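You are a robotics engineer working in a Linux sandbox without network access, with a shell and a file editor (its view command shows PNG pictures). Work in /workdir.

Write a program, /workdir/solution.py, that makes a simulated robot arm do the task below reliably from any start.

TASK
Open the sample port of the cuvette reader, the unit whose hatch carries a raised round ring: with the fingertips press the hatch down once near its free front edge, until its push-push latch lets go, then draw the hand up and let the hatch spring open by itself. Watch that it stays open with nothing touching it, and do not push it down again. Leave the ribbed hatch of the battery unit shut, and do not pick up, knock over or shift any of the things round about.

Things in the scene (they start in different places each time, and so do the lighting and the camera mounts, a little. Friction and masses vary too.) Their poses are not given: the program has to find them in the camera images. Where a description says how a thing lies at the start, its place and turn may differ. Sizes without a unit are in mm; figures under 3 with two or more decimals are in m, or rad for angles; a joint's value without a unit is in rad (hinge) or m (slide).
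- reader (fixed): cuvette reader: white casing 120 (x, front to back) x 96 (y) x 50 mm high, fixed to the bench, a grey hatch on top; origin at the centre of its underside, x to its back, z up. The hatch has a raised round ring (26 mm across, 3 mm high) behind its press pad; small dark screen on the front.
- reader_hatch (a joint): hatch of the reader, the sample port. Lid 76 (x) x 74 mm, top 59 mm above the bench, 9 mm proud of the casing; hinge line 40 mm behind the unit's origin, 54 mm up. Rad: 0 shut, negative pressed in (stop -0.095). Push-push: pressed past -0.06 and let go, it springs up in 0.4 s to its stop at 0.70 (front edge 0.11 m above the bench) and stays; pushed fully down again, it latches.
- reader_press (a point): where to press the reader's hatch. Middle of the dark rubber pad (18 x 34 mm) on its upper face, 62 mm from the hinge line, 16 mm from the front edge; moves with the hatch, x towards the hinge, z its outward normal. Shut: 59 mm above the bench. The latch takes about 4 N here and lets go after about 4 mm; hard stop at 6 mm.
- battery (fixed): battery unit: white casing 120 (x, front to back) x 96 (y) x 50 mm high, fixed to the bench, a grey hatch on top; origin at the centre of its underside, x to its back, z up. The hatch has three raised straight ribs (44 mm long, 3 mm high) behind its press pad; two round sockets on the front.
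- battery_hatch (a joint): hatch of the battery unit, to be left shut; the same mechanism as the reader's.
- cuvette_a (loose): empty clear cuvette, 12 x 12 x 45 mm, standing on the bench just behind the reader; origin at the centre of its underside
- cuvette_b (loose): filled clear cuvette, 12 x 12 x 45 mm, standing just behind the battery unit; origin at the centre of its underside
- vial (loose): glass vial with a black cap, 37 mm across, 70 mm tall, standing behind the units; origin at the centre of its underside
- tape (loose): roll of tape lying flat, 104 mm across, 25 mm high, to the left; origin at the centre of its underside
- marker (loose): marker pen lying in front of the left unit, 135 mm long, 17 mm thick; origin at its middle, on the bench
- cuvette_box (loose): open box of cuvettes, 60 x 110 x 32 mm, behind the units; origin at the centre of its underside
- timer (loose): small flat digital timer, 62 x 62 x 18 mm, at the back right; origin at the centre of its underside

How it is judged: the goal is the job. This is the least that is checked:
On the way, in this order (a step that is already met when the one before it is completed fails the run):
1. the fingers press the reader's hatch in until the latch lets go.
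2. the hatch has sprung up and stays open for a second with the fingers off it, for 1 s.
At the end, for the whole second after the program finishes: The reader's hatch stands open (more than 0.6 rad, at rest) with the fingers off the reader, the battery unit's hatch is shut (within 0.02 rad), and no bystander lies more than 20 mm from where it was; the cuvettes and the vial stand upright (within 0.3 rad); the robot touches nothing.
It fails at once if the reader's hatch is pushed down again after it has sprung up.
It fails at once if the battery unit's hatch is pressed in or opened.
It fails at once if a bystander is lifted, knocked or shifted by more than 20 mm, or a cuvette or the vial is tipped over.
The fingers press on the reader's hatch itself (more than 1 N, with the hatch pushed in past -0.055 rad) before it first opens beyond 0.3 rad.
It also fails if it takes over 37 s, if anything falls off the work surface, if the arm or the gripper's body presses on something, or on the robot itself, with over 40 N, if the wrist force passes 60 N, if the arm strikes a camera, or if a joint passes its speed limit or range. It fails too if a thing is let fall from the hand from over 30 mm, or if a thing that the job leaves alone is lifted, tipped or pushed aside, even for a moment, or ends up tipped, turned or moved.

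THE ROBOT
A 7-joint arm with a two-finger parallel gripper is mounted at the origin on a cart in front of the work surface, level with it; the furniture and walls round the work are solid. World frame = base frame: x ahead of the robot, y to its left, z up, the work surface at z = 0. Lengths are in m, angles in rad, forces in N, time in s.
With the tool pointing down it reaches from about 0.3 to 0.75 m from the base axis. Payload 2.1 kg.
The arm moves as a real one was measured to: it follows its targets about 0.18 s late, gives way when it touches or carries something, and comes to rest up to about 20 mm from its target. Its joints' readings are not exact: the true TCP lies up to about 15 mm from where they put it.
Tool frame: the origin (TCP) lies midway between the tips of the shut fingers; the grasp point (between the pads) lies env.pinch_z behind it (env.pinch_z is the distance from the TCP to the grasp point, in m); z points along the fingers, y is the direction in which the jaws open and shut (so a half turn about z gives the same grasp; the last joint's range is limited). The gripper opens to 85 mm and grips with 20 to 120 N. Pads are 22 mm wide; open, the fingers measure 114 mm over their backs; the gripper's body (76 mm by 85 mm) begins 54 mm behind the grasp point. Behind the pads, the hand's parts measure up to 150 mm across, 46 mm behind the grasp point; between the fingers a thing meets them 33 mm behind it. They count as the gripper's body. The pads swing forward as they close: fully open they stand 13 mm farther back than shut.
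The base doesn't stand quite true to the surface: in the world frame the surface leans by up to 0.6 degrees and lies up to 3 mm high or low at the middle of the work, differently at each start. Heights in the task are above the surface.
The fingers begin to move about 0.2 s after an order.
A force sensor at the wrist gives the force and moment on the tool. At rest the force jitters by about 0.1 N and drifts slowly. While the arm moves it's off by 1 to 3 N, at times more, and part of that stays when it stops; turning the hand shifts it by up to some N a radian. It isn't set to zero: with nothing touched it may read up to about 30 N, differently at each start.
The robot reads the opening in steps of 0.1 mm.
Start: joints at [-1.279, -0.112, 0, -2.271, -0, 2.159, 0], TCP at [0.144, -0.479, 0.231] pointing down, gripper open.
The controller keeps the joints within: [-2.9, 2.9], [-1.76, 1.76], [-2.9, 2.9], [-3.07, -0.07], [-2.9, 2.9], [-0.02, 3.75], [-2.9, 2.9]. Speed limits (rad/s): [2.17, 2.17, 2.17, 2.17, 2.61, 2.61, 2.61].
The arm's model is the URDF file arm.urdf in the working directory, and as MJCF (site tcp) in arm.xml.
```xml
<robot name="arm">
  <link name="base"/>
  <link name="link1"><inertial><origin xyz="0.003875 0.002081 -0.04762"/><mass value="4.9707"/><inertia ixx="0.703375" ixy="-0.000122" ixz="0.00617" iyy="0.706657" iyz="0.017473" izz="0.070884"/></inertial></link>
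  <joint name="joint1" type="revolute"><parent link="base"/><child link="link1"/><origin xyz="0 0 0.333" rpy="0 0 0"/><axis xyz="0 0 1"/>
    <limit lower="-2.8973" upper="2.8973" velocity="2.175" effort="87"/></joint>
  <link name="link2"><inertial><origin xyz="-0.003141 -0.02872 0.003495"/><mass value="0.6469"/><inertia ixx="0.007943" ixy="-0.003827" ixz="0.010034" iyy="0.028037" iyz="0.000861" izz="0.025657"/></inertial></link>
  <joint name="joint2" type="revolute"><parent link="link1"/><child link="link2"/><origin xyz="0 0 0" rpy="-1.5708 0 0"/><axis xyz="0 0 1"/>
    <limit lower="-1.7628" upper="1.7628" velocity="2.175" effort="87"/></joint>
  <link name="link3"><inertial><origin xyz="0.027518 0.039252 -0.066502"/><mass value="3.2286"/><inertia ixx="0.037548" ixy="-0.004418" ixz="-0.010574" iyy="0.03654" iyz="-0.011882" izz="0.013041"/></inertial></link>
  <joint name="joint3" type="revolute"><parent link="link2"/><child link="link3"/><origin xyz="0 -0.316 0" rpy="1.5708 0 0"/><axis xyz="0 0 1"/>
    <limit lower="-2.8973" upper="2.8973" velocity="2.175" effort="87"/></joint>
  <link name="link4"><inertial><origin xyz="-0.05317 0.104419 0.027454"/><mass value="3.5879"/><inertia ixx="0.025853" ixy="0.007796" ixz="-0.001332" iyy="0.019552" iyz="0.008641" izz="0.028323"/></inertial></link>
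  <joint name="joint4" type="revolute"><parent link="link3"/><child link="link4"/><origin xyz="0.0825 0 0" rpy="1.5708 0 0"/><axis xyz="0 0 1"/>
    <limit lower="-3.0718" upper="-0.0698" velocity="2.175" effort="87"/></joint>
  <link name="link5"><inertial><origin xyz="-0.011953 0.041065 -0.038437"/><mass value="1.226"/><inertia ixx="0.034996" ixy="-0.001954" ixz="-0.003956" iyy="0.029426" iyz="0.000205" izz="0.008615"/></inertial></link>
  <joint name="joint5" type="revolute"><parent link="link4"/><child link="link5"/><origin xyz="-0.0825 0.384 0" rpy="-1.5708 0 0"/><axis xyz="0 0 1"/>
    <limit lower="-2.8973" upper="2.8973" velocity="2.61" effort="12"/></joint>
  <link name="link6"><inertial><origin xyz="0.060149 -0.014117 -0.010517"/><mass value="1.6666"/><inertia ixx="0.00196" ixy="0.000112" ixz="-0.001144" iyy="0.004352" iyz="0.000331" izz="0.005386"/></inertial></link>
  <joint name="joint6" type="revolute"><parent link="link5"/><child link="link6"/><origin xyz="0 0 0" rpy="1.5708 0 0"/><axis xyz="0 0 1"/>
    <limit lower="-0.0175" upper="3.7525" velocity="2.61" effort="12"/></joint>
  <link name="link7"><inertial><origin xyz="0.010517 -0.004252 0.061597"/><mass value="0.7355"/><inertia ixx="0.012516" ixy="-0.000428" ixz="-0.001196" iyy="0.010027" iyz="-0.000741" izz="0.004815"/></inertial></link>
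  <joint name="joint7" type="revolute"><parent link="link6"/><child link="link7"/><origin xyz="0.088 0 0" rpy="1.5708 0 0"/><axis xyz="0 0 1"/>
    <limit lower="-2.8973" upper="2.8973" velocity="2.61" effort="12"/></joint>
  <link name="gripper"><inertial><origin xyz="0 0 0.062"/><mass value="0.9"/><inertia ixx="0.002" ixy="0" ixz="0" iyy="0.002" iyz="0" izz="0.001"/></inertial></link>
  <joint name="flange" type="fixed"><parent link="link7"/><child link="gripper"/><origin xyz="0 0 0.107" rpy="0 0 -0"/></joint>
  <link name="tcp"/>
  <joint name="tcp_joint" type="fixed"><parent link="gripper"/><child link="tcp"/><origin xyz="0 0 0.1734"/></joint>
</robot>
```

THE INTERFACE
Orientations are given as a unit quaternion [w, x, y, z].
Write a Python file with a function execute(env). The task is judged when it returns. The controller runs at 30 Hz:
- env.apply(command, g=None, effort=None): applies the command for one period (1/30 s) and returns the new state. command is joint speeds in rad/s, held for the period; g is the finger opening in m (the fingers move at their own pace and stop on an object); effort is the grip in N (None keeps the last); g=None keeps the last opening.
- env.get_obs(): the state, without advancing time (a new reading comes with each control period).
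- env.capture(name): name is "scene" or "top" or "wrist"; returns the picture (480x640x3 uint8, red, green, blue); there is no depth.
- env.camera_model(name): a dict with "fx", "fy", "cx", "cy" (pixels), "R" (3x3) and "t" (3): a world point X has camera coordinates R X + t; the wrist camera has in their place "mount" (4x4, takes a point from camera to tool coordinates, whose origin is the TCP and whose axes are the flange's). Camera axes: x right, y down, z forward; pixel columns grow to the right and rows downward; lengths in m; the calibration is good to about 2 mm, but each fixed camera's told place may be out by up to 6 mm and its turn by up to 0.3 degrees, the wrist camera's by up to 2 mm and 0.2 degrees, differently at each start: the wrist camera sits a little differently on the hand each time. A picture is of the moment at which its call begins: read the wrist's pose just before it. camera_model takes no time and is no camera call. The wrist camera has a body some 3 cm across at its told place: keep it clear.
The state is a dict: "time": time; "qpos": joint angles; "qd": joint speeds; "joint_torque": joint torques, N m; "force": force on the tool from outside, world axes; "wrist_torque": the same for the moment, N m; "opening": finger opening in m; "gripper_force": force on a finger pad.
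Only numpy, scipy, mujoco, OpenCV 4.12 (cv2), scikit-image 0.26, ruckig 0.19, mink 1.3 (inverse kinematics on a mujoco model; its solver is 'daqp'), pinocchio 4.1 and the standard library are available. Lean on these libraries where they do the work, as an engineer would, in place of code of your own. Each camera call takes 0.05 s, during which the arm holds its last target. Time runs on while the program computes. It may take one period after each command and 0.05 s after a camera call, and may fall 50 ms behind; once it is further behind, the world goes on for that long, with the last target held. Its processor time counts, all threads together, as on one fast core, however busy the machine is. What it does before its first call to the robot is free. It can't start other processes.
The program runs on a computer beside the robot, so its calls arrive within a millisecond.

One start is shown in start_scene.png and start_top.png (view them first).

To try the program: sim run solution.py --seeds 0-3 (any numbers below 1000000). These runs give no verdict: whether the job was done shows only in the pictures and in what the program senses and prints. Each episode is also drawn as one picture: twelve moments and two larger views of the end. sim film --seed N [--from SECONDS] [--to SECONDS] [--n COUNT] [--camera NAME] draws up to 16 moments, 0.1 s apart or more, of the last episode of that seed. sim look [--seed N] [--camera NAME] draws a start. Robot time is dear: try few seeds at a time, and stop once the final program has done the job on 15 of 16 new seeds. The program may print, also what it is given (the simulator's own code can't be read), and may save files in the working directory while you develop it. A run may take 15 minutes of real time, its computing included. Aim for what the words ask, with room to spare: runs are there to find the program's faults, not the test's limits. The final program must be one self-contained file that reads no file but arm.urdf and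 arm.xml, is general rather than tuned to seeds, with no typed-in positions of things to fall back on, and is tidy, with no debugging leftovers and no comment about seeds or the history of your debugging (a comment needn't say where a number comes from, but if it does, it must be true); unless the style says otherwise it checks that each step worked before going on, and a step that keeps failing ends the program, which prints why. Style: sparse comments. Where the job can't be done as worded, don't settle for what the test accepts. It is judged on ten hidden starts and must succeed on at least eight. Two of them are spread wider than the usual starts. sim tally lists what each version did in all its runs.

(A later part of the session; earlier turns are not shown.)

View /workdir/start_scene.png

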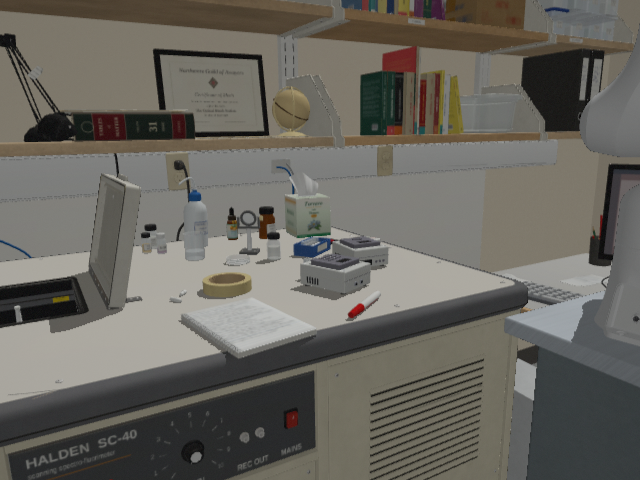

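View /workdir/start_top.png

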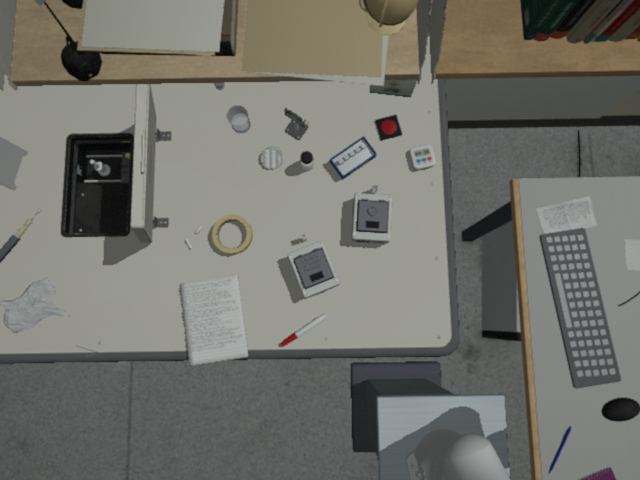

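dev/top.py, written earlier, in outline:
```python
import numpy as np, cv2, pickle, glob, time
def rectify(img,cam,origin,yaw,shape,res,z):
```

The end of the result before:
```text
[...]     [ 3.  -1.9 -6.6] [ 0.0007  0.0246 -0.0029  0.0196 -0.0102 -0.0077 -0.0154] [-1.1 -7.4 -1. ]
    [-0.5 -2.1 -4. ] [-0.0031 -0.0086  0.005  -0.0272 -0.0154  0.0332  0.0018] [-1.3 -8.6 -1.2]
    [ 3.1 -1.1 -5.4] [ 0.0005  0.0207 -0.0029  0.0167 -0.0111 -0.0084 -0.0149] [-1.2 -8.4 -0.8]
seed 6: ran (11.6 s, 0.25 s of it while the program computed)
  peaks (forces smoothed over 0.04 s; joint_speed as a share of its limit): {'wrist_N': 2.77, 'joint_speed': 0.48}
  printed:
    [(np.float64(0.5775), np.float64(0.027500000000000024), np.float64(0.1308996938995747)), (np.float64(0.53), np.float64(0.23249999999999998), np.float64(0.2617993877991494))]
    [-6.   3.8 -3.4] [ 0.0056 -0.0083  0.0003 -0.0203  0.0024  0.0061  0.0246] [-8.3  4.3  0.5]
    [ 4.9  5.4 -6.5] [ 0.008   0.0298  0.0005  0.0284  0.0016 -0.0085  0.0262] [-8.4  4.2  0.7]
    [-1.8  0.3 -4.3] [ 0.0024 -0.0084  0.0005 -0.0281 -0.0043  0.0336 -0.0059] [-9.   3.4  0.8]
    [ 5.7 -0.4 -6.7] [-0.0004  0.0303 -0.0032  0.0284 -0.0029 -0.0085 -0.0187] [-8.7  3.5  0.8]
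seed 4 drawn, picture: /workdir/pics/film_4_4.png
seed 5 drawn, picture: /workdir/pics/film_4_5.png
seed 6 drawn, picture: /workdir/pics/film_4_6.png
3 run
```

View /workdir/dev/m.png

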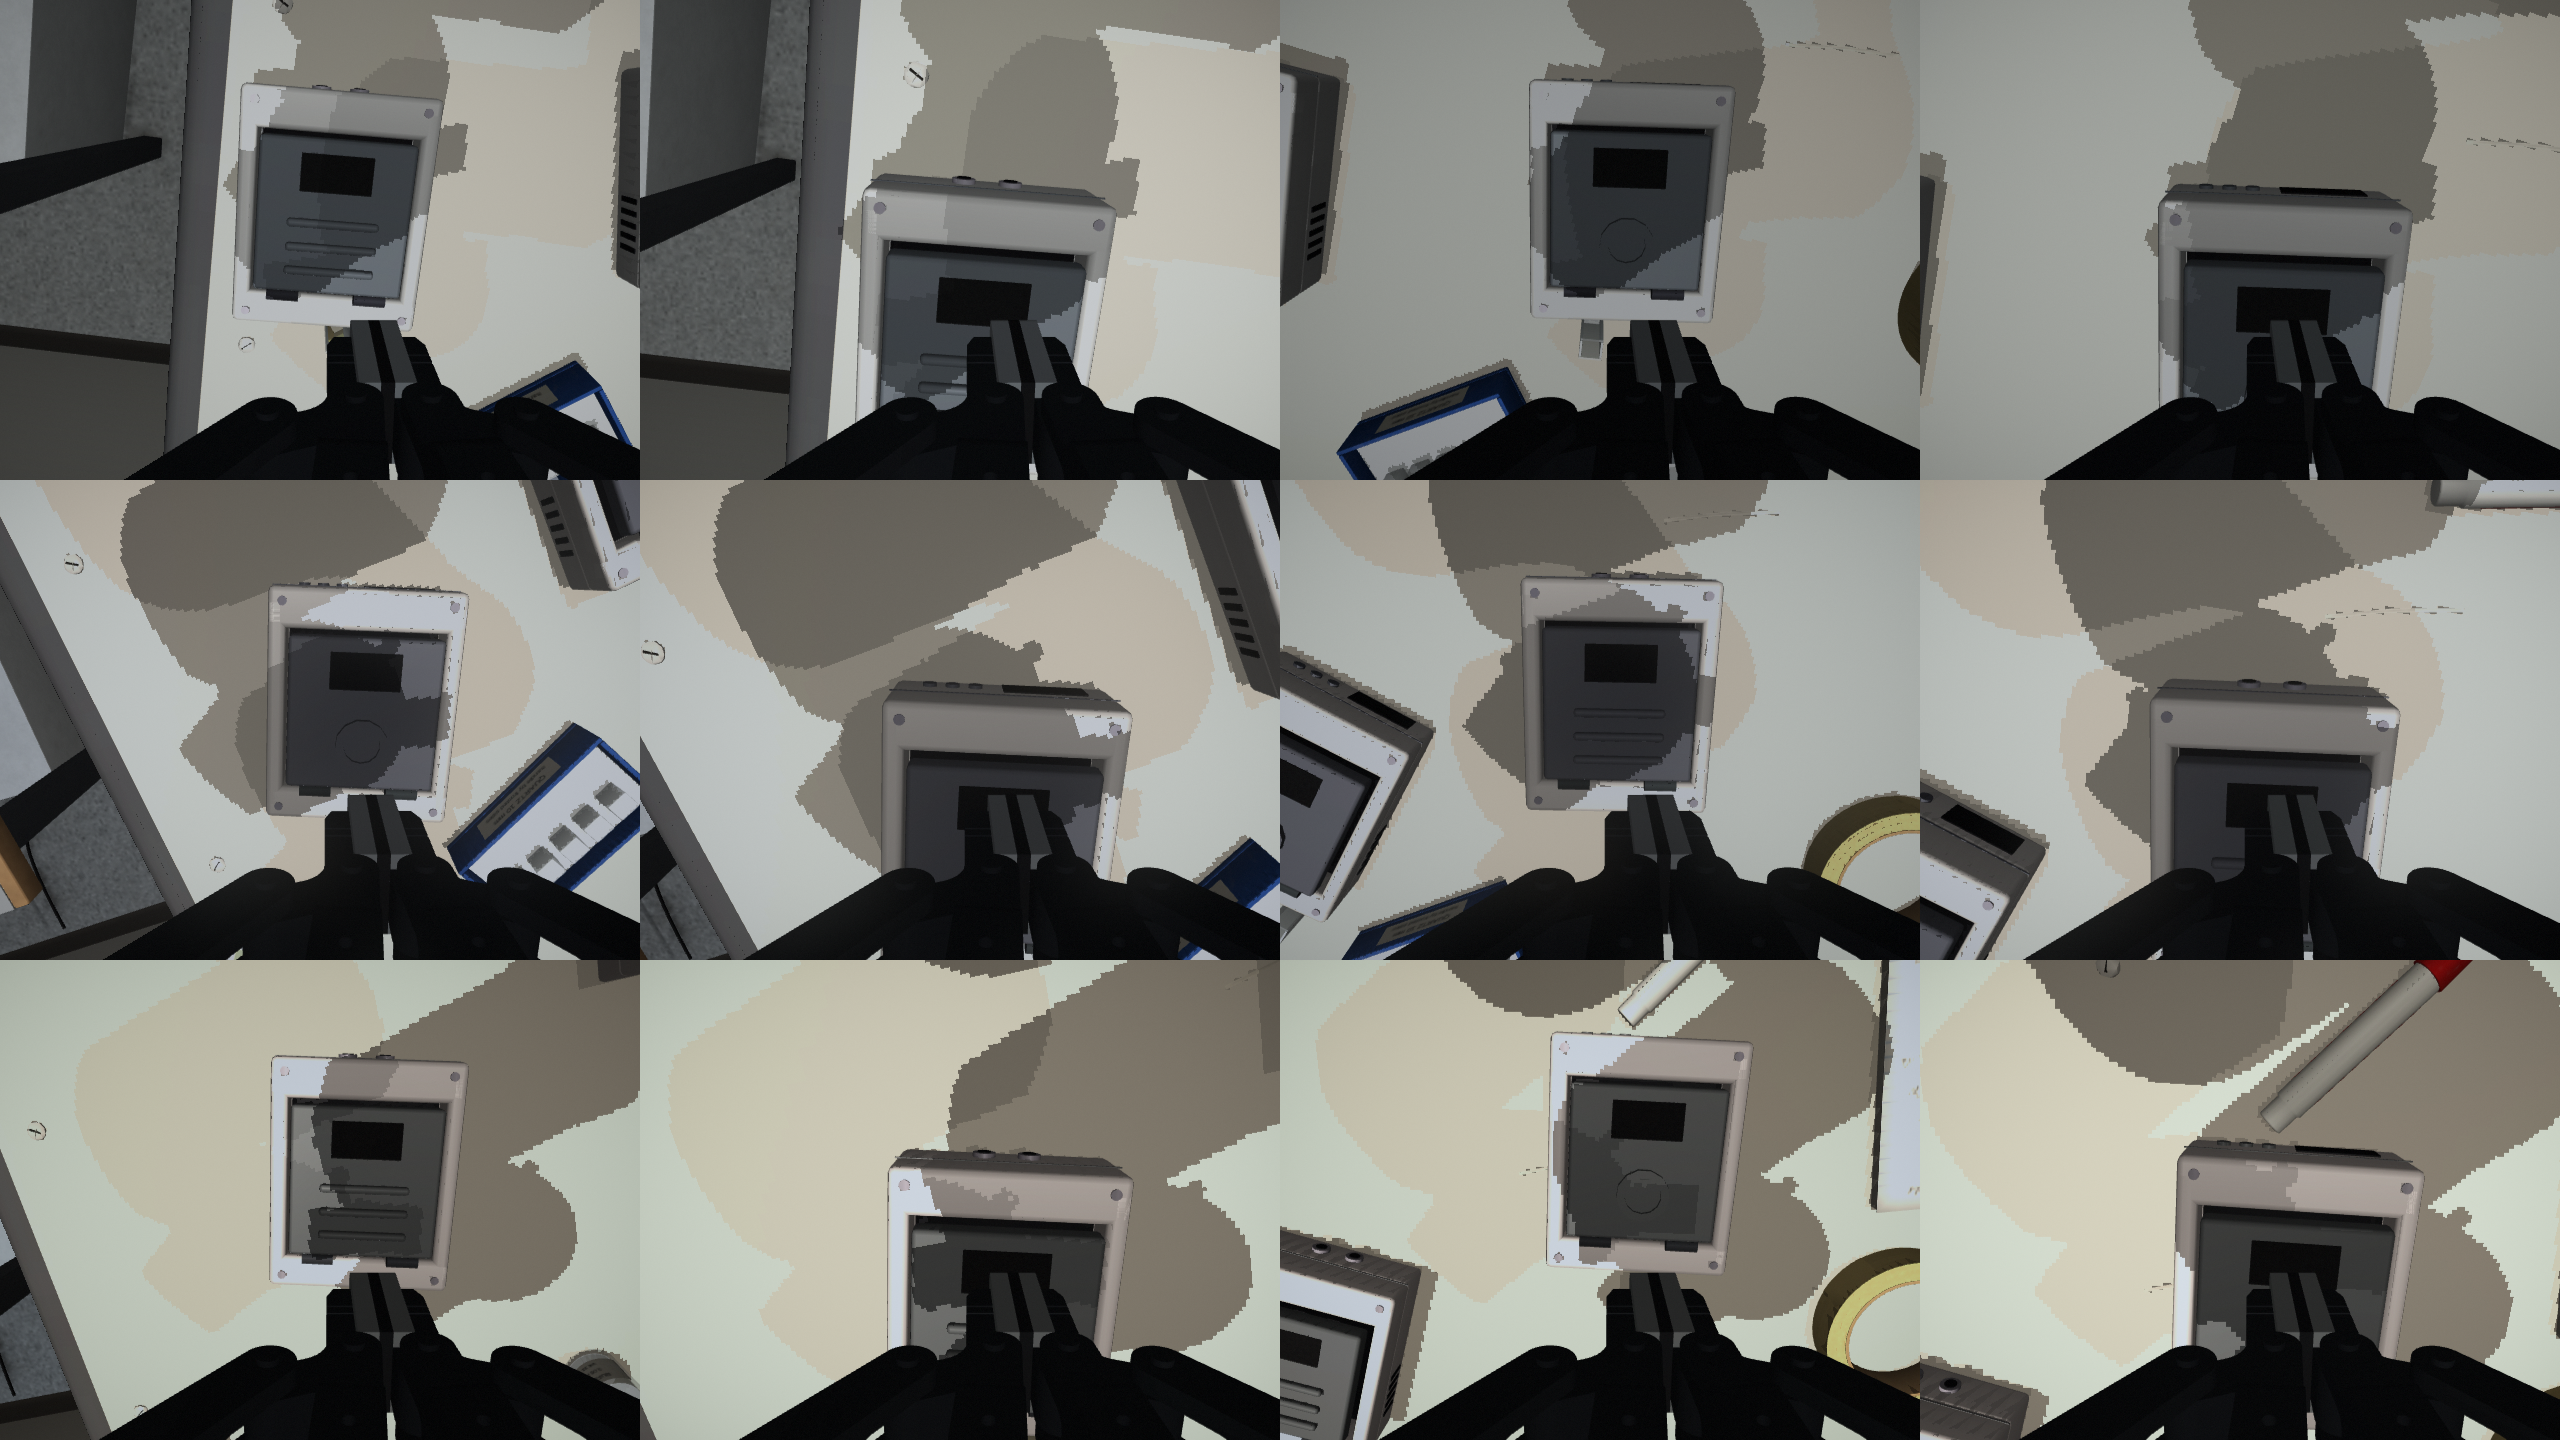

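```bash
cd /workdir; cat > dev/a1.py <<'E'
import sys;sys.path.insert(0,'dev')
from top import *
R=[]
for f in sorted(glob.glob('dev/w_*')):
  D=pickle.load(open(f,'rb'))
  for im,T,cam,u in D['shots'][::2]:
    W=np.linalg.inv(T@cam['mount']);cam=dict(cam,R=W[:3,:3],t=W[:3,3])
    g=cv2.cvtColor(im,cv2.COLOR_RGB2GRAY).astype('f4')
    def patch(x,y,a,res,x0,y0,sh):
        c,s=np.cos(a),np.sin(a); return rectify(g,cam,(x+c*x0-s*y0,y+s*x0+c*y0),a,sh,res,PAD_Z)
    P=patch(*u,0.0005,-0.04,-0.04,(160,160))
    v=np.percentile(P,3); th=v*1.5+2
    n,l,st,ce=cv2.connectedComponentsWithStats(cv2.morphologyEx((P<th).astype('u1'),cv2.MORPH_OPEN,np.ones((9,9))))
    k=1+st[1:,4].argmax();(cx,cy),(w,h),ang=cv2.minAreaRect(np.argwhere(l==k)[:,::-1].astype('f4'))
    if w>h: ang-=90;w,h=h,w
    print(v,np.median(P),cx/2-40,cy/2-40,w/2,h/2,ang)
    c,s=np.cos(u[2]),np.sin(u[2]);dx,dy=cx/2000-.04,cy/2000-.04
    P=patch(u[0]+c*dx-s*dy,u[1]+s*dx+c*dy,u[2]+np.radians(ang),0.0002,-0.03,-0.05,(550,500))
    R.append(np.clip((np.log(P+1)-2)*90,0,255))
cv2.imwrite('dev/m.png',np.vstack([np.hstack(R[:3]),np.hstack(R[3:])]))
L=D['log']
for qc,o in L[120:200:2]: print(round(o['time'],2),np.round(qc[[1,3,5]],3),np.round(o['qpos']-qc,3),o['force'].round(1))
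E
python3 dev/a1.py
```

View /workdir/dev/m.png

View /workdir/pics/film_4_6.png

```text
10.757753 67.92236 8.524234771728516 0.298797607421875 18.250415802001953 34.9321403503418 -5.856010437011719
6.875 47.25 11.26272964477539 1.1997642517089844 18.133365631103516 34.73061752319336 -1.0416259765625
16.4375 97.71875 19.25 3.0 18.5 34.0 0.0
12.2284565 71.828125 18.102237701416016 -1.6375808715820312 18.30975341796875 34.745697021484375 -2.04541015625
9.0712595 108.288086 12.75 3.75 17.5 33.5 0.0
9.943184 70.62012 9.0220947265625 7.030326843261719 17.73461151123047 34.157859802246094 -2.3859405517578125
4.4 [ 0.243 -2.163  2.406] [ 0.001  0.025 -0.003  0.02  -0.01  -0.008 -0.015] [-0.7 -7.7 -0.8]
4.47 [ 0.243 -2.163  2.406] [ 0.001  0.025 -0.003  0.02  -0.01  -0.008 -0.015] [-1.  -7.8 -0.9]
4.53 [ 0.243 -2.163  2.406] [ 0.001  0.025 -0.003  0.02  -0.01  -0.008 -0.015] [-1.2 -7.7 -0.9]
4.6 [ 0.243 -2.163  2.406] [ 0.001  0.025 -0.003  0.02  -0.01  -0.008 -0.015] [-1.1 -7.6 -0.8]
4.72 [ 0.243 -2.163  2.406] [ 0.001  0.025 -0.003  0.019 -0.01  -0.008 -0.015] [-0.9 -7.8 -0.8]
4.78 [ 0.241 -2.161  2.404] [ 0.001  0.027 -0.003  0.018 -0.01  -0.006 -0.016] [-1.  -7.8 -0.8]
4.85 [ 0.234 -2.157  2.397] [ 0.     0.034 -0.003  0.013 -0.009  0.002 -0.016] [-1.1 -7.5 -1.1]
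4.92 [ 0.222 -2.152  2.382] [ 0.     0.046 -0.002  0.008 -0.009  0.017 -0.016] [-1.1 -7.5 -1.5]
4.98 [ 0.207 -2.147  2.359] [ 0.     0.057 -0.002  0.003 -0.008  0.04  -0.017] [-1.6 -7.5 -1.9]
5.05 [ 0.193 -2.142  2.334] [ 0.     0.065 -0.002 -0.002 -0.008  0.065 -0.017] [-1.5 -6.9 -2.4]
5.12 [ 0.178 -2.137  2.309] [-0.     0.069 -0.002 -0.006 -0.007  0.085 -0.017] [-0.5 -6.8 -1.5]
5.18 [ 0.164 -2.132  2.288] [-0.     0.069 -0.002 -0.01  -0.007  0.091 -0.017] [-0.5 -8.1 -0.8]
5.25 [ 0.153 -2.127  2.275] [-0.     0.064 -0.002 -0.012 -0.007  0.083 -0.018] [-1.2 -7.2 -1. ]
5.32 [ 0.147 -2.123  2.269] [-0.     0.052 -0.001 -0.013 -0.006  0.067 -0.018] [-0.9 -7.3 -1.2]
5.38 [ 0.146 -2.122  2.268] [-0.001  0.037 -0.001 -0.011 -0.006  0.05  -0.018] [-1.1 -7.1 -1.5]
5.45 [ 0.146 -2.122  2.268] [-0.001  0.023 -0.001 -0.008 -0.006  0.038 -0.018] [-1.2 -7.3 -1.4]
5.52 [ 0.146 -2.122  2.268] [-0.001  0.013 -0.001 -0.007 -0.006  0.031 -0.018] [-1.4 -7.5 -0.3]
5.58 [ 0.146 -2.122  2.268] [-0.001  0.008 -0.001 -0.007 -0.006  0.028 -0.018] [-0.7 -7.5 -0.7]
5.65 [ 0.146 -2.122  2.268] [-0.001  0.007 -0.001 -0.007 -0.006  0.028 -0.018] [-1.2 -7.6 -1.5]
5.72 [ 0.146 -2.122  2.268] [-0.001  0.007 -0.001 -0.007 -0.006  0.027 -0.018] [-1.1 -7.6 -0.9]
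5.78 [ 0.146 -2.122  2.268] [-0.001  0.007 -0.001 -0.007 -0.006  0.027 -0.018] [-1.  -7.8 -0.9]
5.85 [ 0.146 -2.122  2.268] [-0.001  0.007 -0.001 -0.007 -0.006  0.027 -0.018] [-0.9 -7.9 -0.9]
5.92 [ 0.146 -2.122  2.268] [-0.001  0.007 -0.001 -0.007 -0.006  0.027 -0.018] [-1.1 -7.8 -1.1]
5.98 [ 0.146 -2.122  2.268] [-0.001  0.007 -0.001 -0.007 -0.006  0.027 -0.018] [-1.2 -7.7 -1.2]
6.05 [ 0.146 -2.122  2.268] [-0.001  0.007 -0.001 -0.007 -0.006  0.027 -0.018] [-0.9 -7.7 -1.5]
6.12 [ 0.148 -2.12   2.266] [-0.003  0.005  0.    -0.009 -0.006  0.028 -0.02 ] [-1.1 -7.7 -1.3]
6.18 [ 0.153 -2.114  2.265] [-0.01   0.001  0.002 -0.015 -0.007  0.03  -0.025] [-1.  -7.9 -1.2]
6.25 [ 0.158 -2.107  2.263] [-0.026 -0.004  0.004 -0.023 -0.008  0.032 -0.03 ] [-0.9 -8.1 -1.3]
6.32 [ 0.163 -2.099  2.261] [-0.051 -0.01   0.006 -0.03  -0.008  0.033 -0.034] [-1.3 -8.4 -1.5]
6.38 [ 0.168 -2.092  2.259] [-0.081 -0.015  0.008 -0.037 -0.009  0.035 -0.037] [-0.8 -9.1 -1.6]
6.45 [ 0.173 -2.085  2.257] [-0.11  -0.02   0.01  -0.044 -0.01   0.037 -0.04 ] [ -0.4 -10.5  -2.1]
6.52 [ 0.178 -2.077  2.255] [-0.132 -0.023  0.012 -0.048 -0.011  0.038 -0.04 ] [  0.4 -10.7  -2.1]
6.58 [ 0.183 -2.07   2.253] [-0.143 -0.025  0.014 -0.049 -0.011  0.038 -0.038] [ 0.4 -9.6 -1.3]
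6.65 [ 0.189 -2.062  2.251] [-0.143 -0.026  0.016 -0.05  -0.012  0.039 -0.034] [ 1.5 -7.6  0.2]
6.72 [ 0.194 -2.055  2.25 ] [-0.13  -0.026  0.018 -0.049 -0.013  0.039 -0.028] [-1.8 -8.3  1.4]
6.78 [ 0.199 -2.047  2.248] [-0.108 -0.024  0.02  -0.048 -0.013  0.039 -0.022] [-2.8 -8.  -1.4]
6.85 [ 0.204 -2.04   2.246] [-0.079 -0.024  0.022 -0.047 -0.014  0.039 -0.016] [-0.5 -5.7 -2.8]
6.92 [ 0.209 -2.034  2.244] [-0.049 -0.023  0.024 -0.046 -0.015  0.04  -0.01 ] [-2.5 -6.4 -1.9]
6.98 [ 0.211 -2.031  2.242] [-0.025 -0.02   0.025 -0.042 -0.015  0.04  -0.004] [-2.8 -6.3 -1.6]
7.05 [ 0.211 -2.031  2.242] [-0.009 -0.016  0.023 -0.037 -0.015  0.038  0.001] [-2.4 -6.7 -1. ]
[ WARN:0@0.064] global loadsave.cpp:1063 imwrite_ Unsupported depth image for selected encoder is fallbacked to CV_8U.
```

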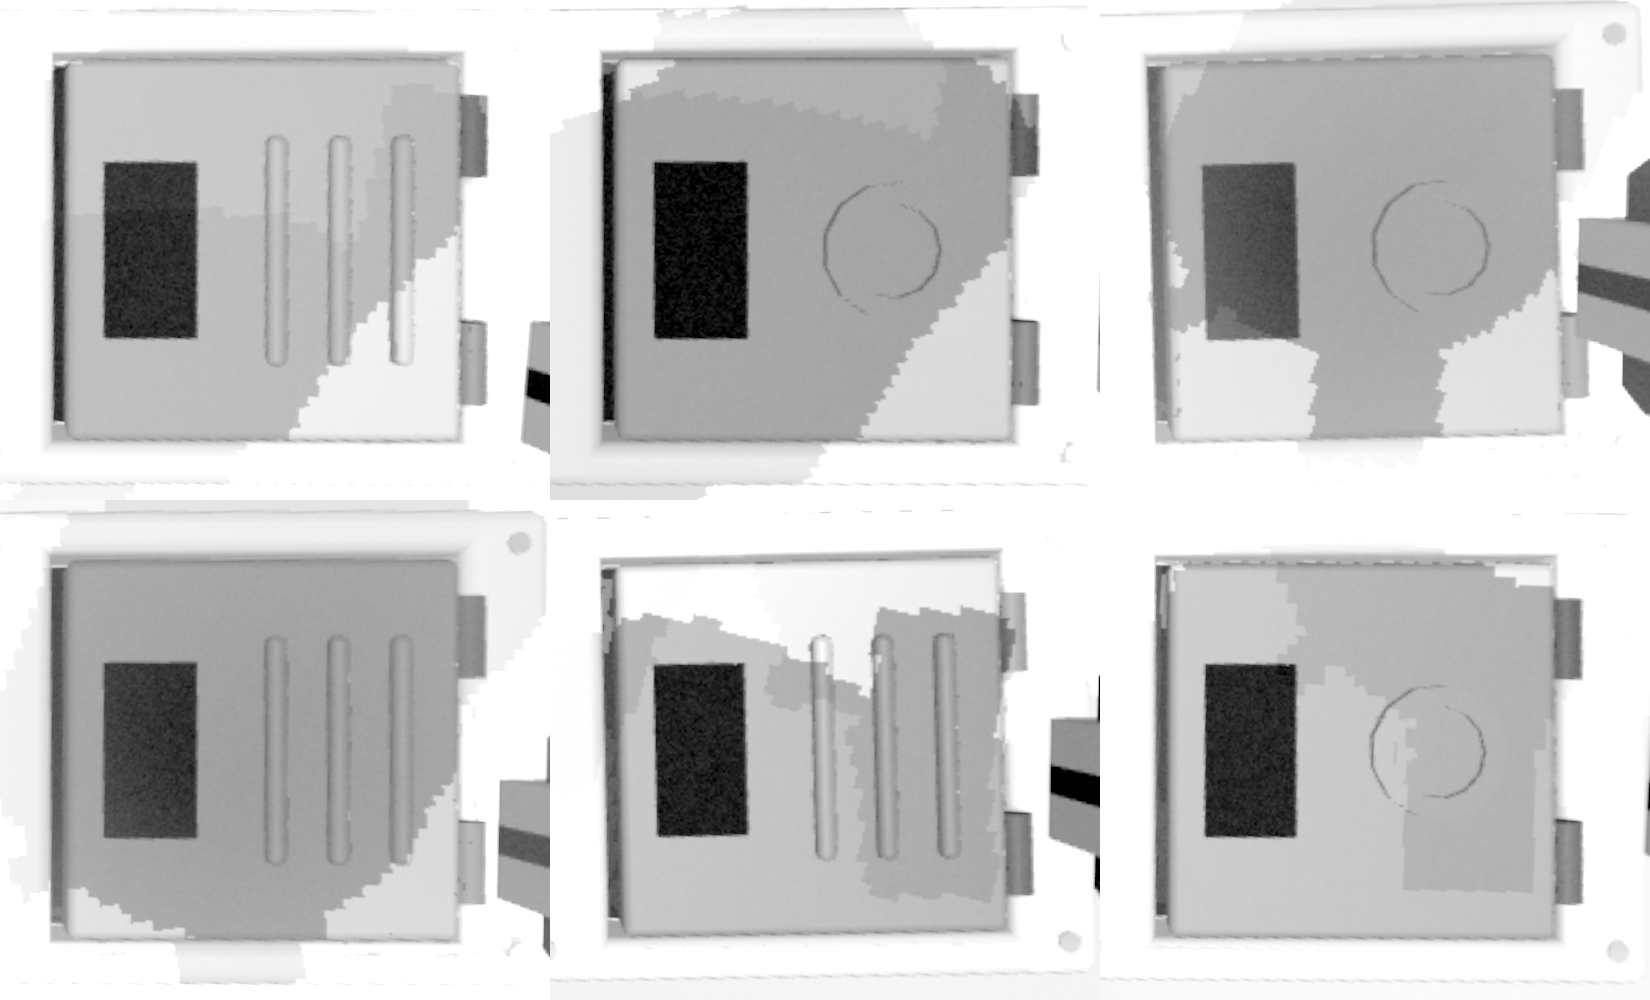

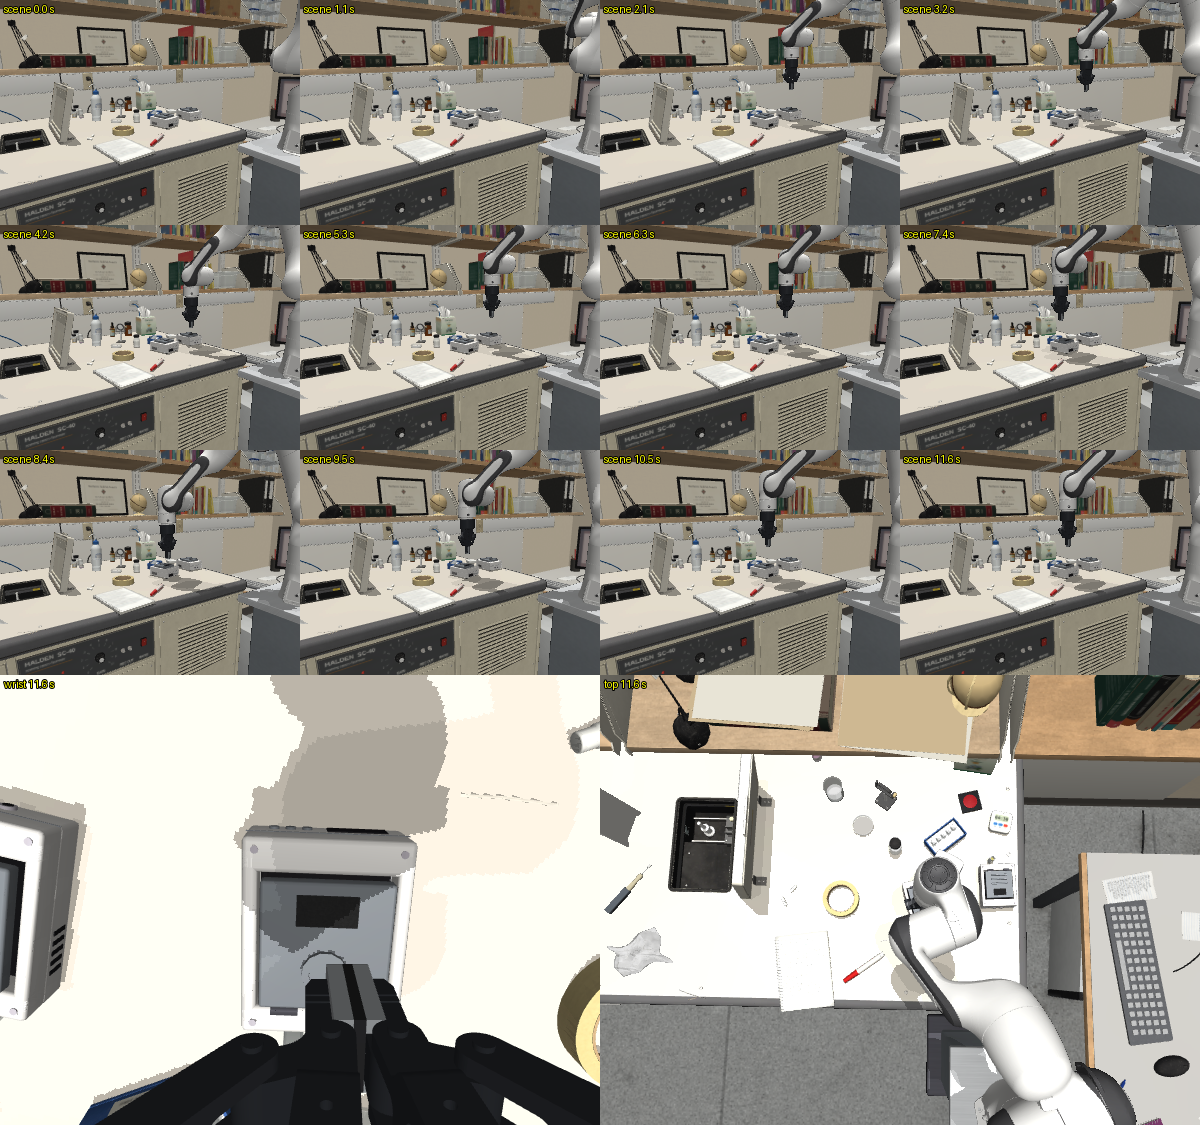

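```bash
cd /workdir; cat > solution.py <<'E'
"""Open the cuvette reader's push-push hatch with one press of the shut fingertips."""
from collections import deque, namedtuple

import cv2
import mink
import mujoco
import numpy as np
from ruckig import InputParameter, Ruckig, Trajectory
from scipy.ndimage import gaussian_filter, gaussian_filter1d, map_coordinates
from scipy.optimize import least_squares
from scipy.spatial.transform import Rotation

DT = 1 / 30
LAG_STEPS = 6
TIME_LIMIT = 37.0

# Unit frame: origin at the middle of the shut hatch's pad, x towards the hinge, z up.
PAD_HEIGHT = 0.059
PAD_HALF = np.array([0.009, 0.017])
HINGE = np.array([0.062, 0.0, -0.005])
RING_X, RING_RADII, RELIEF = 0.035, (0.013, 0.010), 0.003
RIB_X = (0.025, 0.037, 0.049)

# TCP places in the unit frame, set back so that the fingers do not hide the hatch.
LOOK = (0.040, 0.0, 0.110)
CLOSE_LOOK = (0.018, 0.0, 0.040)
WATCH = (0.040, 0.0, 0.130)
HOVER = 0.018

PRESS_SPEED = 0.012
PRESS_FORCES = (10.0, 16.0)
OPEN_ANGLE = 0.6
SHUT_ANGLE = 0.08

View = namedtuple("View", "image K R t")
Sighting = namedtuple("Sighting", "unit ring ribs")


class StepFailed(Exception):
    pass


class Unit(namedtuple("Unit", "pad yaw")):
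    def world(self, points):
        return Rotation.from_euler("z", self.yaw).apply(points) + self.pad


# ---------------------------------------------------------------- motion

def profile(start, goal, speed, accel, jerk):
    """Jerk-limited rest-to-rest path, one point per control period."""
    n = len(start)
    spec, path = InputParameter(n), Trajectory(n)
    spec.current_position, spec.target_position = list(start), list(goal)
    spec.max_velocity, spec.max_acceleration, spec.max_jerk = [speed] * n, [accel] * n, [jerk] * n
    spec.synchronization = type(spec.synchronization).Phase
    Ruckig(n).calculate(spec, path)
    times = DT * np.arange(1, np.ceil(path.duration / DT) + 1)
    return [np.array(path.at_time(min(t, path.duration))[0]) for t in times]


class Arm:
    def __init__(self, env):
        self.env = env
        self.kin = mink.Configuration(mujoco.MjModel.from_xml_path("arm.xml"))
        self.task = mink.FrameTask("tcp", "site", position_cost=1.0, orientation_cost=0.3)
        self.obs = env.get_obs()
        self.target = np.array(self.obs["qpos"])
        self.restart_servo(self.tcp(), 0.0)

    def restart_servo(self, point, yaw):
        self.refs = deque([np.array(point)] * LAG_STEPS, maxlen=LAG_STEPS)
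        self.bias = np.zeros(3)
        self.yaw = yaw

    def pose(self):
        self.kin.update(np.array(self.obs["qpos"]))
        return self.kin.get_transform_frame_to_world("tcp", "site").as_matrix()

    def tcp(self):
        return self.pose()[:3, 3]

    def solve(self, point, yaw, seed):
        down = mink.SO3.from_z_radians(yaw) @ mink.SO3.from_x_radians(np.pi)
        self.task.set_target(mink.SE3.from_rotation_and_translation(down, np.array(point)))
        self.kin.update(np.array(seed, float))
        for _ in range(60):
            self.kin.integrate_inplace(mink.solve_ik(self.kin, [self.task], 1.0, "daqp", damping=1e-4), 1.0)
            if np.linalg.norm(self.task.compute_error(self.kin)) < 1e-4:
                return self.kin.q
        raise StepFailed(f"the point {np.round(point, 3)} is out of reach")

    def command(self, q):
        speed = np.clip((q - self.target) / DT, -1.5, 1.5)
        self.target = self.target + speed * DT
        self.obs = self.env.apply(speed, g=0.0, effort=40.0)

    def hold(self, seconds):
        for _ in range(round(seconds / DT)):
            self.command(self.target)

    def travel(self, point, yaw):
        """Joint-space move, for use well above the bench."""
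        bearing = np.arctan2(point[1], point[0])
        wrist = np.clip((bearing - yaw + np.pi) % (2 * np.pi) - np.pi, -2.8, 2.8)
        goal = self.solve(point, yaw, [bearing, 0.2, 0.0, -2.1, 0.0, 2.3, wrist])
        for q in profile(self.target, goal, 1.0, 2.5, 12.0):
            self.command(q)
        self.hold(0.5)
        self.restart_servo(point, yaw)

    def servo(self, point, gain=(2.5, 2.5, 2.5)):
        """One period of tracking; the integral term takes up sag and joint friction."""
        self.bias = np.clip(self.bias + DT * np.array(gain) * (self.refs[0] - self.tcp()), -0.025, 0.025)
        self.refs.append(np.array(point))
        self.command(self.solve(point + self.bias, self.yaw, self.target))

    def line(self, goal, speed=0.12, accel=0.5, gain=(2.5, 2.5, 2.5)):
        for point in profile(self.refs[-1], goal, speed, accel, 10 * accel):
            self.servo(point, gain)

    def settle(self, tolerance, seconds=1.5):
        goal = self.refs[-1]
        for i in range(round(seconds / DT)):
            self.servo(goal)
            if i >= LAG_STEPS and np.linalg.norm(goal - self.tcp()) < tolerance:
                return
        if np.linalg.norm(goal - self.tcp()) > 3 * tolerance:
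            raise StepFailed("the arm did not reach its goal")

    def view(self, name):
        self.obs = self.env.get_obs()
        image = cv2.cvtColor(self.env.capture(name), cv2.COLOR_RGB2GRAY).astype(np.float32)
        cam = self.env.camera_model(name)
        K = np.array([[cam["fx"], 0, cam["cx"]], [0, cam["fy"], cam["cy"]], [0, 0, 1]])
        if name == "wrist":
            to_camera = np.linalg.inv(self.pose() @ cam["mount"])
            return View(image, K, to_camera[:3, :3], to_camera[:3, 3])
        return View(image, K, np.array(cam["R"]), np.array(cam["t"]))


# ---------------------------------------------------------------- vision

def project(view, points):
    p = (points @ view.R.T + view.t) @ view.K.T
    return p[..., :2] / p[..., 2:]


def sample(view, pixels):
    return map_coordinates(view.image, [pixels[..., 1], pixels[..., 0]], order=1, mode="nearest")


def log_grey(grey):
    """Makes contrast nearly independent of light and shadow."""
    return np.log(grey + 8.0)


def rectify(view, frame, xs, ys, z=0.0):
    """Log brightness on a level grid in the given frame; rows follow y, columns x."""
    X, Y = np.meshgrid(xs, ys)
    points = frame.world(np.column_stack([X.ravel(), Y.ravel(), np.full(X.size, z)]))
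    return log_grey(sample(view, project(view, points))).reshape(X.shape).astype(np.float32)


def unit_template(yaw, step, lid_only):
    """Dark pad on a grey lid in a white casing, with the mask of the part to be compared."""
    reach = int((0.036 if lid_only else 0.085) / step)
    X, Y = np.meshgrid(*[step * np.arange(-reach, reach + 1)] * 2)
    x, y = np.cos(yaw) * X + np.sin(yaw) * Y, np.cos(yaw) * Y - np.sin(yaw) * X

    def box(centre, half_x, half_y):
        return np.clip(0.5 + np.minimum(half_x - abs(x - centre), half_y - abs(y)) / (1.5 * step), 0, 1)

    shade = -0.6 * box(0.022, 0.039, 0.038) - box(0.0, *PAD_HALF)
    mask = box(0.003, 0.017, 0.028) if lid_only else box(0.022, 0.054, 0.045)
    return shade.astype(np.float32), (mask > 0.5).astype(np.float32), reach


def match_units(view, frame, xs, ys, yaws, lid_only=False):
    """Best correlation and its yaw for a pad centred on each grid point."""
    image, scores = rectify(view, frame, xs, ys), []
    for yaw in yaws:
        shade, mask, reach = unit_template(yaw, xs[1] - xs[0], lid_only)
        score = cv2.matchTemplate(image, shade, cv2.TM_CCOEFF_NORMED, mask=mask)
        scores.append(np.pad(np.where(np.abs(score) <= 1, score, 0), reach))
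    return np.max(scores, axis=0), yaws[np.argmax(scores, axis=0)]


def find_candidates(view, count=4):
    """Likely units within the arm's reach in the top picture, best first."""
    xs, ys = np.arange(0.15, 0.90, 0.0025), np.arange(-0.60, 0.70, 0.0025)
    plane = Unit(np.array([0.0, 0.0, PAD_HEIGHT]), 0.0)
    score, yaw = match_units(view, plane, xs, ys, np.radians(np.arange(-180, 180, 7.5)))
    X, Y = np.meshgrid(xs, ys)
    score[(np.hypot(X, Y) < 0.28) | (np.hypot(X, Y) > 0.78)] = 0
    found = []
    while len(found) < count and score.max() > 0.55:
        best = np.unravel_index(score.argmax(), score.shape)
        found.append(Unit(np.array([X[best], Y[best], PAD_HEIGHT]), yaw[best]))
        score[np.hypot(X - X[best], Y - Y[best]) < 0.08] = 0
    return found


def pad_outline():
    """Points along the pad's four edges, and their outward normals."""
    along = np.linspace(-0.8, 0.8, 12)
    points, normals = [], []
    for nx, ny in ((1, 0), (-1, 0), (0, 1), (0, -1)):
        points += [[PAD_HALF[0] * (nx + s * ny), PAD_HALF[1] * (ny + s * nx), 0.0] for s in along]
        normals += [[nx, ny, 0.0]] * len(along)
    return np.array(points), np.array(normals)


def fit_pad_edges(view, unit):
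    """Refines place, height and yaw from the pad's edges; None if they do not fit."""
    points, normals = pad_outline()
    for reach in (7.0, 3.0):
        pixels = project(view, unit.world(points))
        tangents = project(view, unit.world(points + 0.001 * np.cross(normals, [0, 0, 1]))) - pixels
        across = tangents[:, ::-1] * [1, -1] / np.linalg.norm(tangents, axis=1, keepdims=True)
        across *= np.sign(np.sum(across * (pixels - pixels.mean(axis=0)), axis=1, keepdims=True))
        offsets = np.arange(-reach, reach, 0.1)
        rays = sample(view, pixels[:, None] + offsets[:, None] * across[:, None])
        rise = gaussian_filter1d(np.sqrt(rays), 6.0, axis=1, order=1)
        edges = pixels + offsets[rise.argmax(axis=1), None] * across

        def misfit(p):
            return np.sum((project(view, Unit(p[:3], p[3]).world(points)) - edges) * across, axis=1)

        fit = least_squares(misfit, [*unit.pad, unit.yaw], loss="cauchy", f_scale=0.5,
                            x_scale=[0.001, 0.001, 0.005, 0.02])
        unit = Unit(fit.x[:3], fit.x[3])
    if np.mean(np.abs(fit.fun) < 1.0) < 0.8 or abs(unit.pad[2] - PAD_HEIGHT) > 0.03:
        return None
    return unit


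def locate_pad(view, guess):
    grid = np.arange(-0.075, 0.075, 0.001)
    score, yaw = match_units(view, guess, grid, grid, np.radians(np.arange(-12, 13, 4)), lid_only=True)
    row, col = np.unravel_index(score.argmax(), score.shape)
    if score[row, col] < 0.6:
        return None
    return fit_pad_edges(view, Unit(guess.world([grid[col], grid[row], 0.0]), guess.yaw + yaw[row, col]))


def ring_score(view, unit):
    """Depth of the thin dark arcs made by those walls of the ring that face the camera."""
    step = 0.00025
    xs, ys = np.arange(0.012, 0.058, step), np.arange(-0.023, 0.023, step)
    image = gaussian_filter(rectify(view, unit, xs, ys, RELIEF / 2), 1.0)
    lines = cv2.morphologyEx(image, cv2.MORPH_BLACKHAT, cv2.getStructuringElement(cv2.MORPH_ELLIPSE, (9, 9)))
    turn = np.linspace(-1.0, 1.0, 30)[:, None]
    shifts = np.arange(-0.003, 0.0031, 0.0005)
    depths = []
    for side, radius in zip((-1, 1), RING_RADII):
        r = radius + step * np.arange(-2, 3)
        x, y = RING_X + side * r * np.cos(turn) - xs[0], r * np.sin(turn) - ys[0]
        depths.append([np.median(map_coordinates(lines, [(y + dy) / step, (x + dx) / step], order=1).max(axis=1))
                       for dx in shifts for dy in shifts])
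    return float(np.min(depths, axis=0).max())


def rib_score(view, unit):
    """Strength of the weakest of three straight bands across the lid."""
    xs = np.arange(0.015, 0.057, 0.00025)
    image = rectify(view, unit, xs, np.arange(-0.018, 0.018, 0.0005), RELIEF / 2)
    slope = np.median(gaussian_filter1d(image, 1.5, axis=1, order=1), axis=0)
    return float(min(np.abs(slope[abs(xs - x) < 0.005]).sum() for x in RIB_X))


def hatch_angle(view, unit):
    """Hinge angle at which the pad's outline best fits the picture; None if it fits nowhere."""
    points, normals = pad_outline()
    pairs = np.concatenate([points + 0.0012 * normals, points - 0.0012 * normals])
    shifts = np.array([[0.0, y, 0.0] for y in np.arange(-0.004, 0.0041, 0.001)])
    angles, scores = np.arange(-0.1, 0.9, 0.01), []
    for angle in angles:
        lid = unit.world(Rotation.from_euler("y", angle).apply(pairs - HINGE) + HINGE)
        grey = log_grey(sample(view, project(view, lid + (unit.world(shifts) - unit.pad)[:, None])))
        outside, inside = np.moveaxis(grey.reshape(len(shifts), 2, 4, -1), 1, 0)
        scores.append(np.median(outside - inside, axis=2).min(axis=1).max())
    scores = np.array(scores)
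    if scores.max() < 0.15:
        return None
    return float(np.median(angles[scores > 0.7 * scores.max()]))


# ---------------------------------------------------------------- the job

def inspect(arm, guess):
    """Looks at a candidate with the wrist camera; None if it is no unit."""
    for back in (0.0, 0.015):
        arm.travel(guess.world(np.add(LOOK, (back, 0.0, back))), guess.yaw)
        view = arm.view("wrist")
        unit = locate_pad(view, guess)
        if unit is not None:
            return Sighting(unit, ring_score(view, unit), rib_score(view, unit))
    return None


def find_reader(arm):
    candidates = find_candidates(arm.view("top"))
    candidates[:2] = sorted(candidates[:2], key=lambda unit: unit.pad[1])
    seen = []
    for guess in candidates:
        sighting = inspect(arm, guess)
        if sighting is not None:
            print(f"unit at {np.round(sighting.unit.pad, 3)}: ring {sighting.ring:.3f}, ribs {sighting.ribs:.3f}")
            seen.append(sighting)
        if len(seen) == 2:
            break
    readers = [s for s in seen if s.ring > 0.04 and s.ring > s.ribs]
    if len(readers) != 1:
        raise StepFailed(f"of the {len(seen)} hatches found, {len(readers)} carry a ring")
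    return readers[0].unit


def aim(arm, unit):
    """Measures the pad again from close by, then brings the fingertips just above it."""
    arm.travel(unit.world(LOOK), unit.yaw)
    for back in (0.0, 0.010):
        arm.line(unit.world(np.add(CLOSE_LOOK, (back, 0.0, back))))
        arm.settle(0.003)
        arm.hold(0.3)
        near = locate_pad(arm.view("wrist"), unit)
        if near is not None and np.linalg.norm(near.pad - unit.pad) < 0.015:
            break
    else:
        raise StepFailed("the reader's pad was not found again from close by")
    if arm.obs["opening"] > 0.005:
        raise StepFailed("the fingers did not shut")
    arm.line(near.world([0.0, 0.0, HOVER]), speed=0.05)
    arm.settle(0.0015)
    return near


def press(arm, unit, force):
    """Feeds the fingertips down until the hatch bears on its stop; False if that was not felt."""
    point = arm.refs[-1].copy()
    readings = deque(maxlen=3)
    free, push = [arm.obs["force"][2]], 0.0
    while point[2] > unit.pad[2] - 0.045:
        point[2] -= PRESS_SPEED * DT
        lateral = 2.5 if push < 2.0 else 0.0
        arm.servo(point, gain=(lateral, lateral, 0.0))
        depth = unit.pad[2] - arm.tcp()[2]
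        readings.append(arm.obs["force"][2])
        if depth < -0.010:
            free.append(readings[-1])
        push = np.median(readings) - np.median(free)
        if push > force or depth > 0.018:
            break
    arm.hold(0.25)
    push = arm.obs["force"][2] - np.median(free)
    print(f"pressed with {push:.1f} N, {1000 * (unit.pad[2] - arm.tcp()[2]):.1f} mm deep")
    return push > 0.7 * force


def withdraw(arm, unit):
    """Straight up out of the lid's sweep, then back to where the lid can be seen."""
    arm.line(unit.world([0.0, 0.0, WATCH[2]]), speed=0.3, accel=1.5, gain=(0.0, 0.0, 0.0))
    arm.hold(0.3)
    if arm.tcp()[2] < unit.pad[2] + 0.09:
        raise StepFailed("the hand did not rise clear of the hatch")
    arm.line(unit.world(WATCH))
    arm.hold(0.6)


def watch(arm, unit):
    angles = []
    for _ in range(4):
        angles.append(hatch_angle(arm.view("wrist"), unit))
        arm.hold(0.4)
    if None in angles:
        raise StepFailed("the hatch could not be made out after the press")
    print(f"hatch angle {np.round(angles, 2)} rad")
    return np.array(angles)


def open_reader(arm):
    unit = find_reader(arm)
    for force in PRESS_FORCES:
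        unit = aim(arm, unit)
        felt = press(arm, unit, force)
        withdraw(arm, unit)
        angles = watch(arm, unit)
        if angles.min() > OPEN_ANGLE and np.ptp(angles) < 0.05:
            return
        # Only a hatch that is seen to be still latched may be pressed again.
        if angles.max() > SHUT_ANGLE:
            raise StepFailed("the hatch let go but does not stand fully open")
        print("the hatch is still latched" if felt else "the hatch's stop was not felt")
        if arm.obs["time"] > TIME_LIMIT - 13.0:
            break
    raise StepFailed("the latch did not let go")


def execute(env):
    try:
        open_reader(Arm(env))
        print("done: the reader's hatch stands open")
    except StepFailed as failure:
        print(f"stopped: {failure}")
E
cat > dev/a2.py <<'E'
import sys;sys.path.insert(0,'.')
from solution import *
import pickle,glob,time
def mk(im,cam,T=None):
    g=cv2.cvtColor(np.ascontiguousarray(im),cv2.COLOR_RGB2GRAY).astype('f4');K=np.array([[cam["fx"], 0, cam["cx"]], [0, cam["fy"], cam["cy"]], [0, 0, 1]])
    if T is None: return View(g,K,cam['R'],cam['t'])
    W=np.linalg.inv(T@cam['mount']);return View(g,K,W[:3,:3],W[:3,3])
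if __name__=='__main__':
  for f in sorted(glob.glob('dev/w_*')):
    D=pickle.load(open(f,'rb'))
    t=time.process_time();print([(u.pad.round(3),round(u.yaw,2)) for u in find_candidates(mk(*D['top']))],time.process_time()-t)
    for im,T,cam,u in D['shots'][::2]:
        v=mk(im,cam,T);t=time.process_time()
        U=locate_pad(v,Unit(np.array([u[0],u[1],.059]),u[2]))
        print(U,ring_score(v,U),rib_score(v,U),hatch_angle(v,U),time.process_time()-t)
E
python3 dev/a2.py
```

```text
[(array([0.53 , 0.232, 0.059]), np.float64(0.26)), (array([0.578, 0.027, 0.059]), np.float64(0.13)), (array([0.71 , 0.32 , 0.059]), np.float64(2.23)), (array([0.338, 0.43 , 0.059]), np.float64(0.65))] 1.2687630200000002
Unit(pad=array([0.58458342, 0.02842699, 0.0683515 ]), yaw=np.float64(0.030316969153185602)) 0.09300506114959717 0.9661476612091064 -0.020000000000000046 0.06453478000000024
Unit(pad=array([0.53927475, 0.23564122, 0.06889669]), yaw=np.float64(0.24134584308529525)) 0.23545482754707336 0.016855383291840553 -0.015000000000000048 0.06454247000000013
[(array([0.593, 0.127, 0.059]), np.float64(-0.39)), (array([0.515, 0.285, 0.059]), np.float64(0.13)), (array([ 0.488, -0.105,  0.059]), np.float64(-1.57)), (array([0.368, 0.437, 0.059]), np.float64(0.13))] 1.1860256629999997
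Unit(pad=array([0.60978817, 0.12314543, 0.06779178]), yaw=np.float64(-0.4180889516291856)) 0.2152392566204071 0.01170845702290535 -0.005000000000000053 0.05922049100000004
Unit(pad=array([0.52909018, 0.28528386, 0.06739024]), yaw=np.float64(0.09464937535228939)) 0.07181831449270248 0.742502748966217 -0.01000000000000005 0.057860627000000164
[(array([0.533, 0.182, 0.059]), np.float64(-0.26)), (array([0.408, 0.367, 0.059]), np.float64(0.0)), (array([0.723, 0.292, 0.059]), np.float64(1.83)), (array([ 0.298, -0.118,  0.059]), np.float64(-0.13))] 1.2365655320000002
Unit(pad=array([0.54523312, 0.18260214, 0.06231236]), yaw=np.float64(-0.2809033552397018)) 0.12173494696617126 1.1410833597183228 -0.015000000000000048 0.05893663199999999
Unit(pad=array([0.41586182, 0.37414386, 0.06378944]), yaw=np.float64(-0.0393353785208961)) 0.27368834614753723 0.022026866674423218 -0.020000000000000046 0.05757252799999968
```

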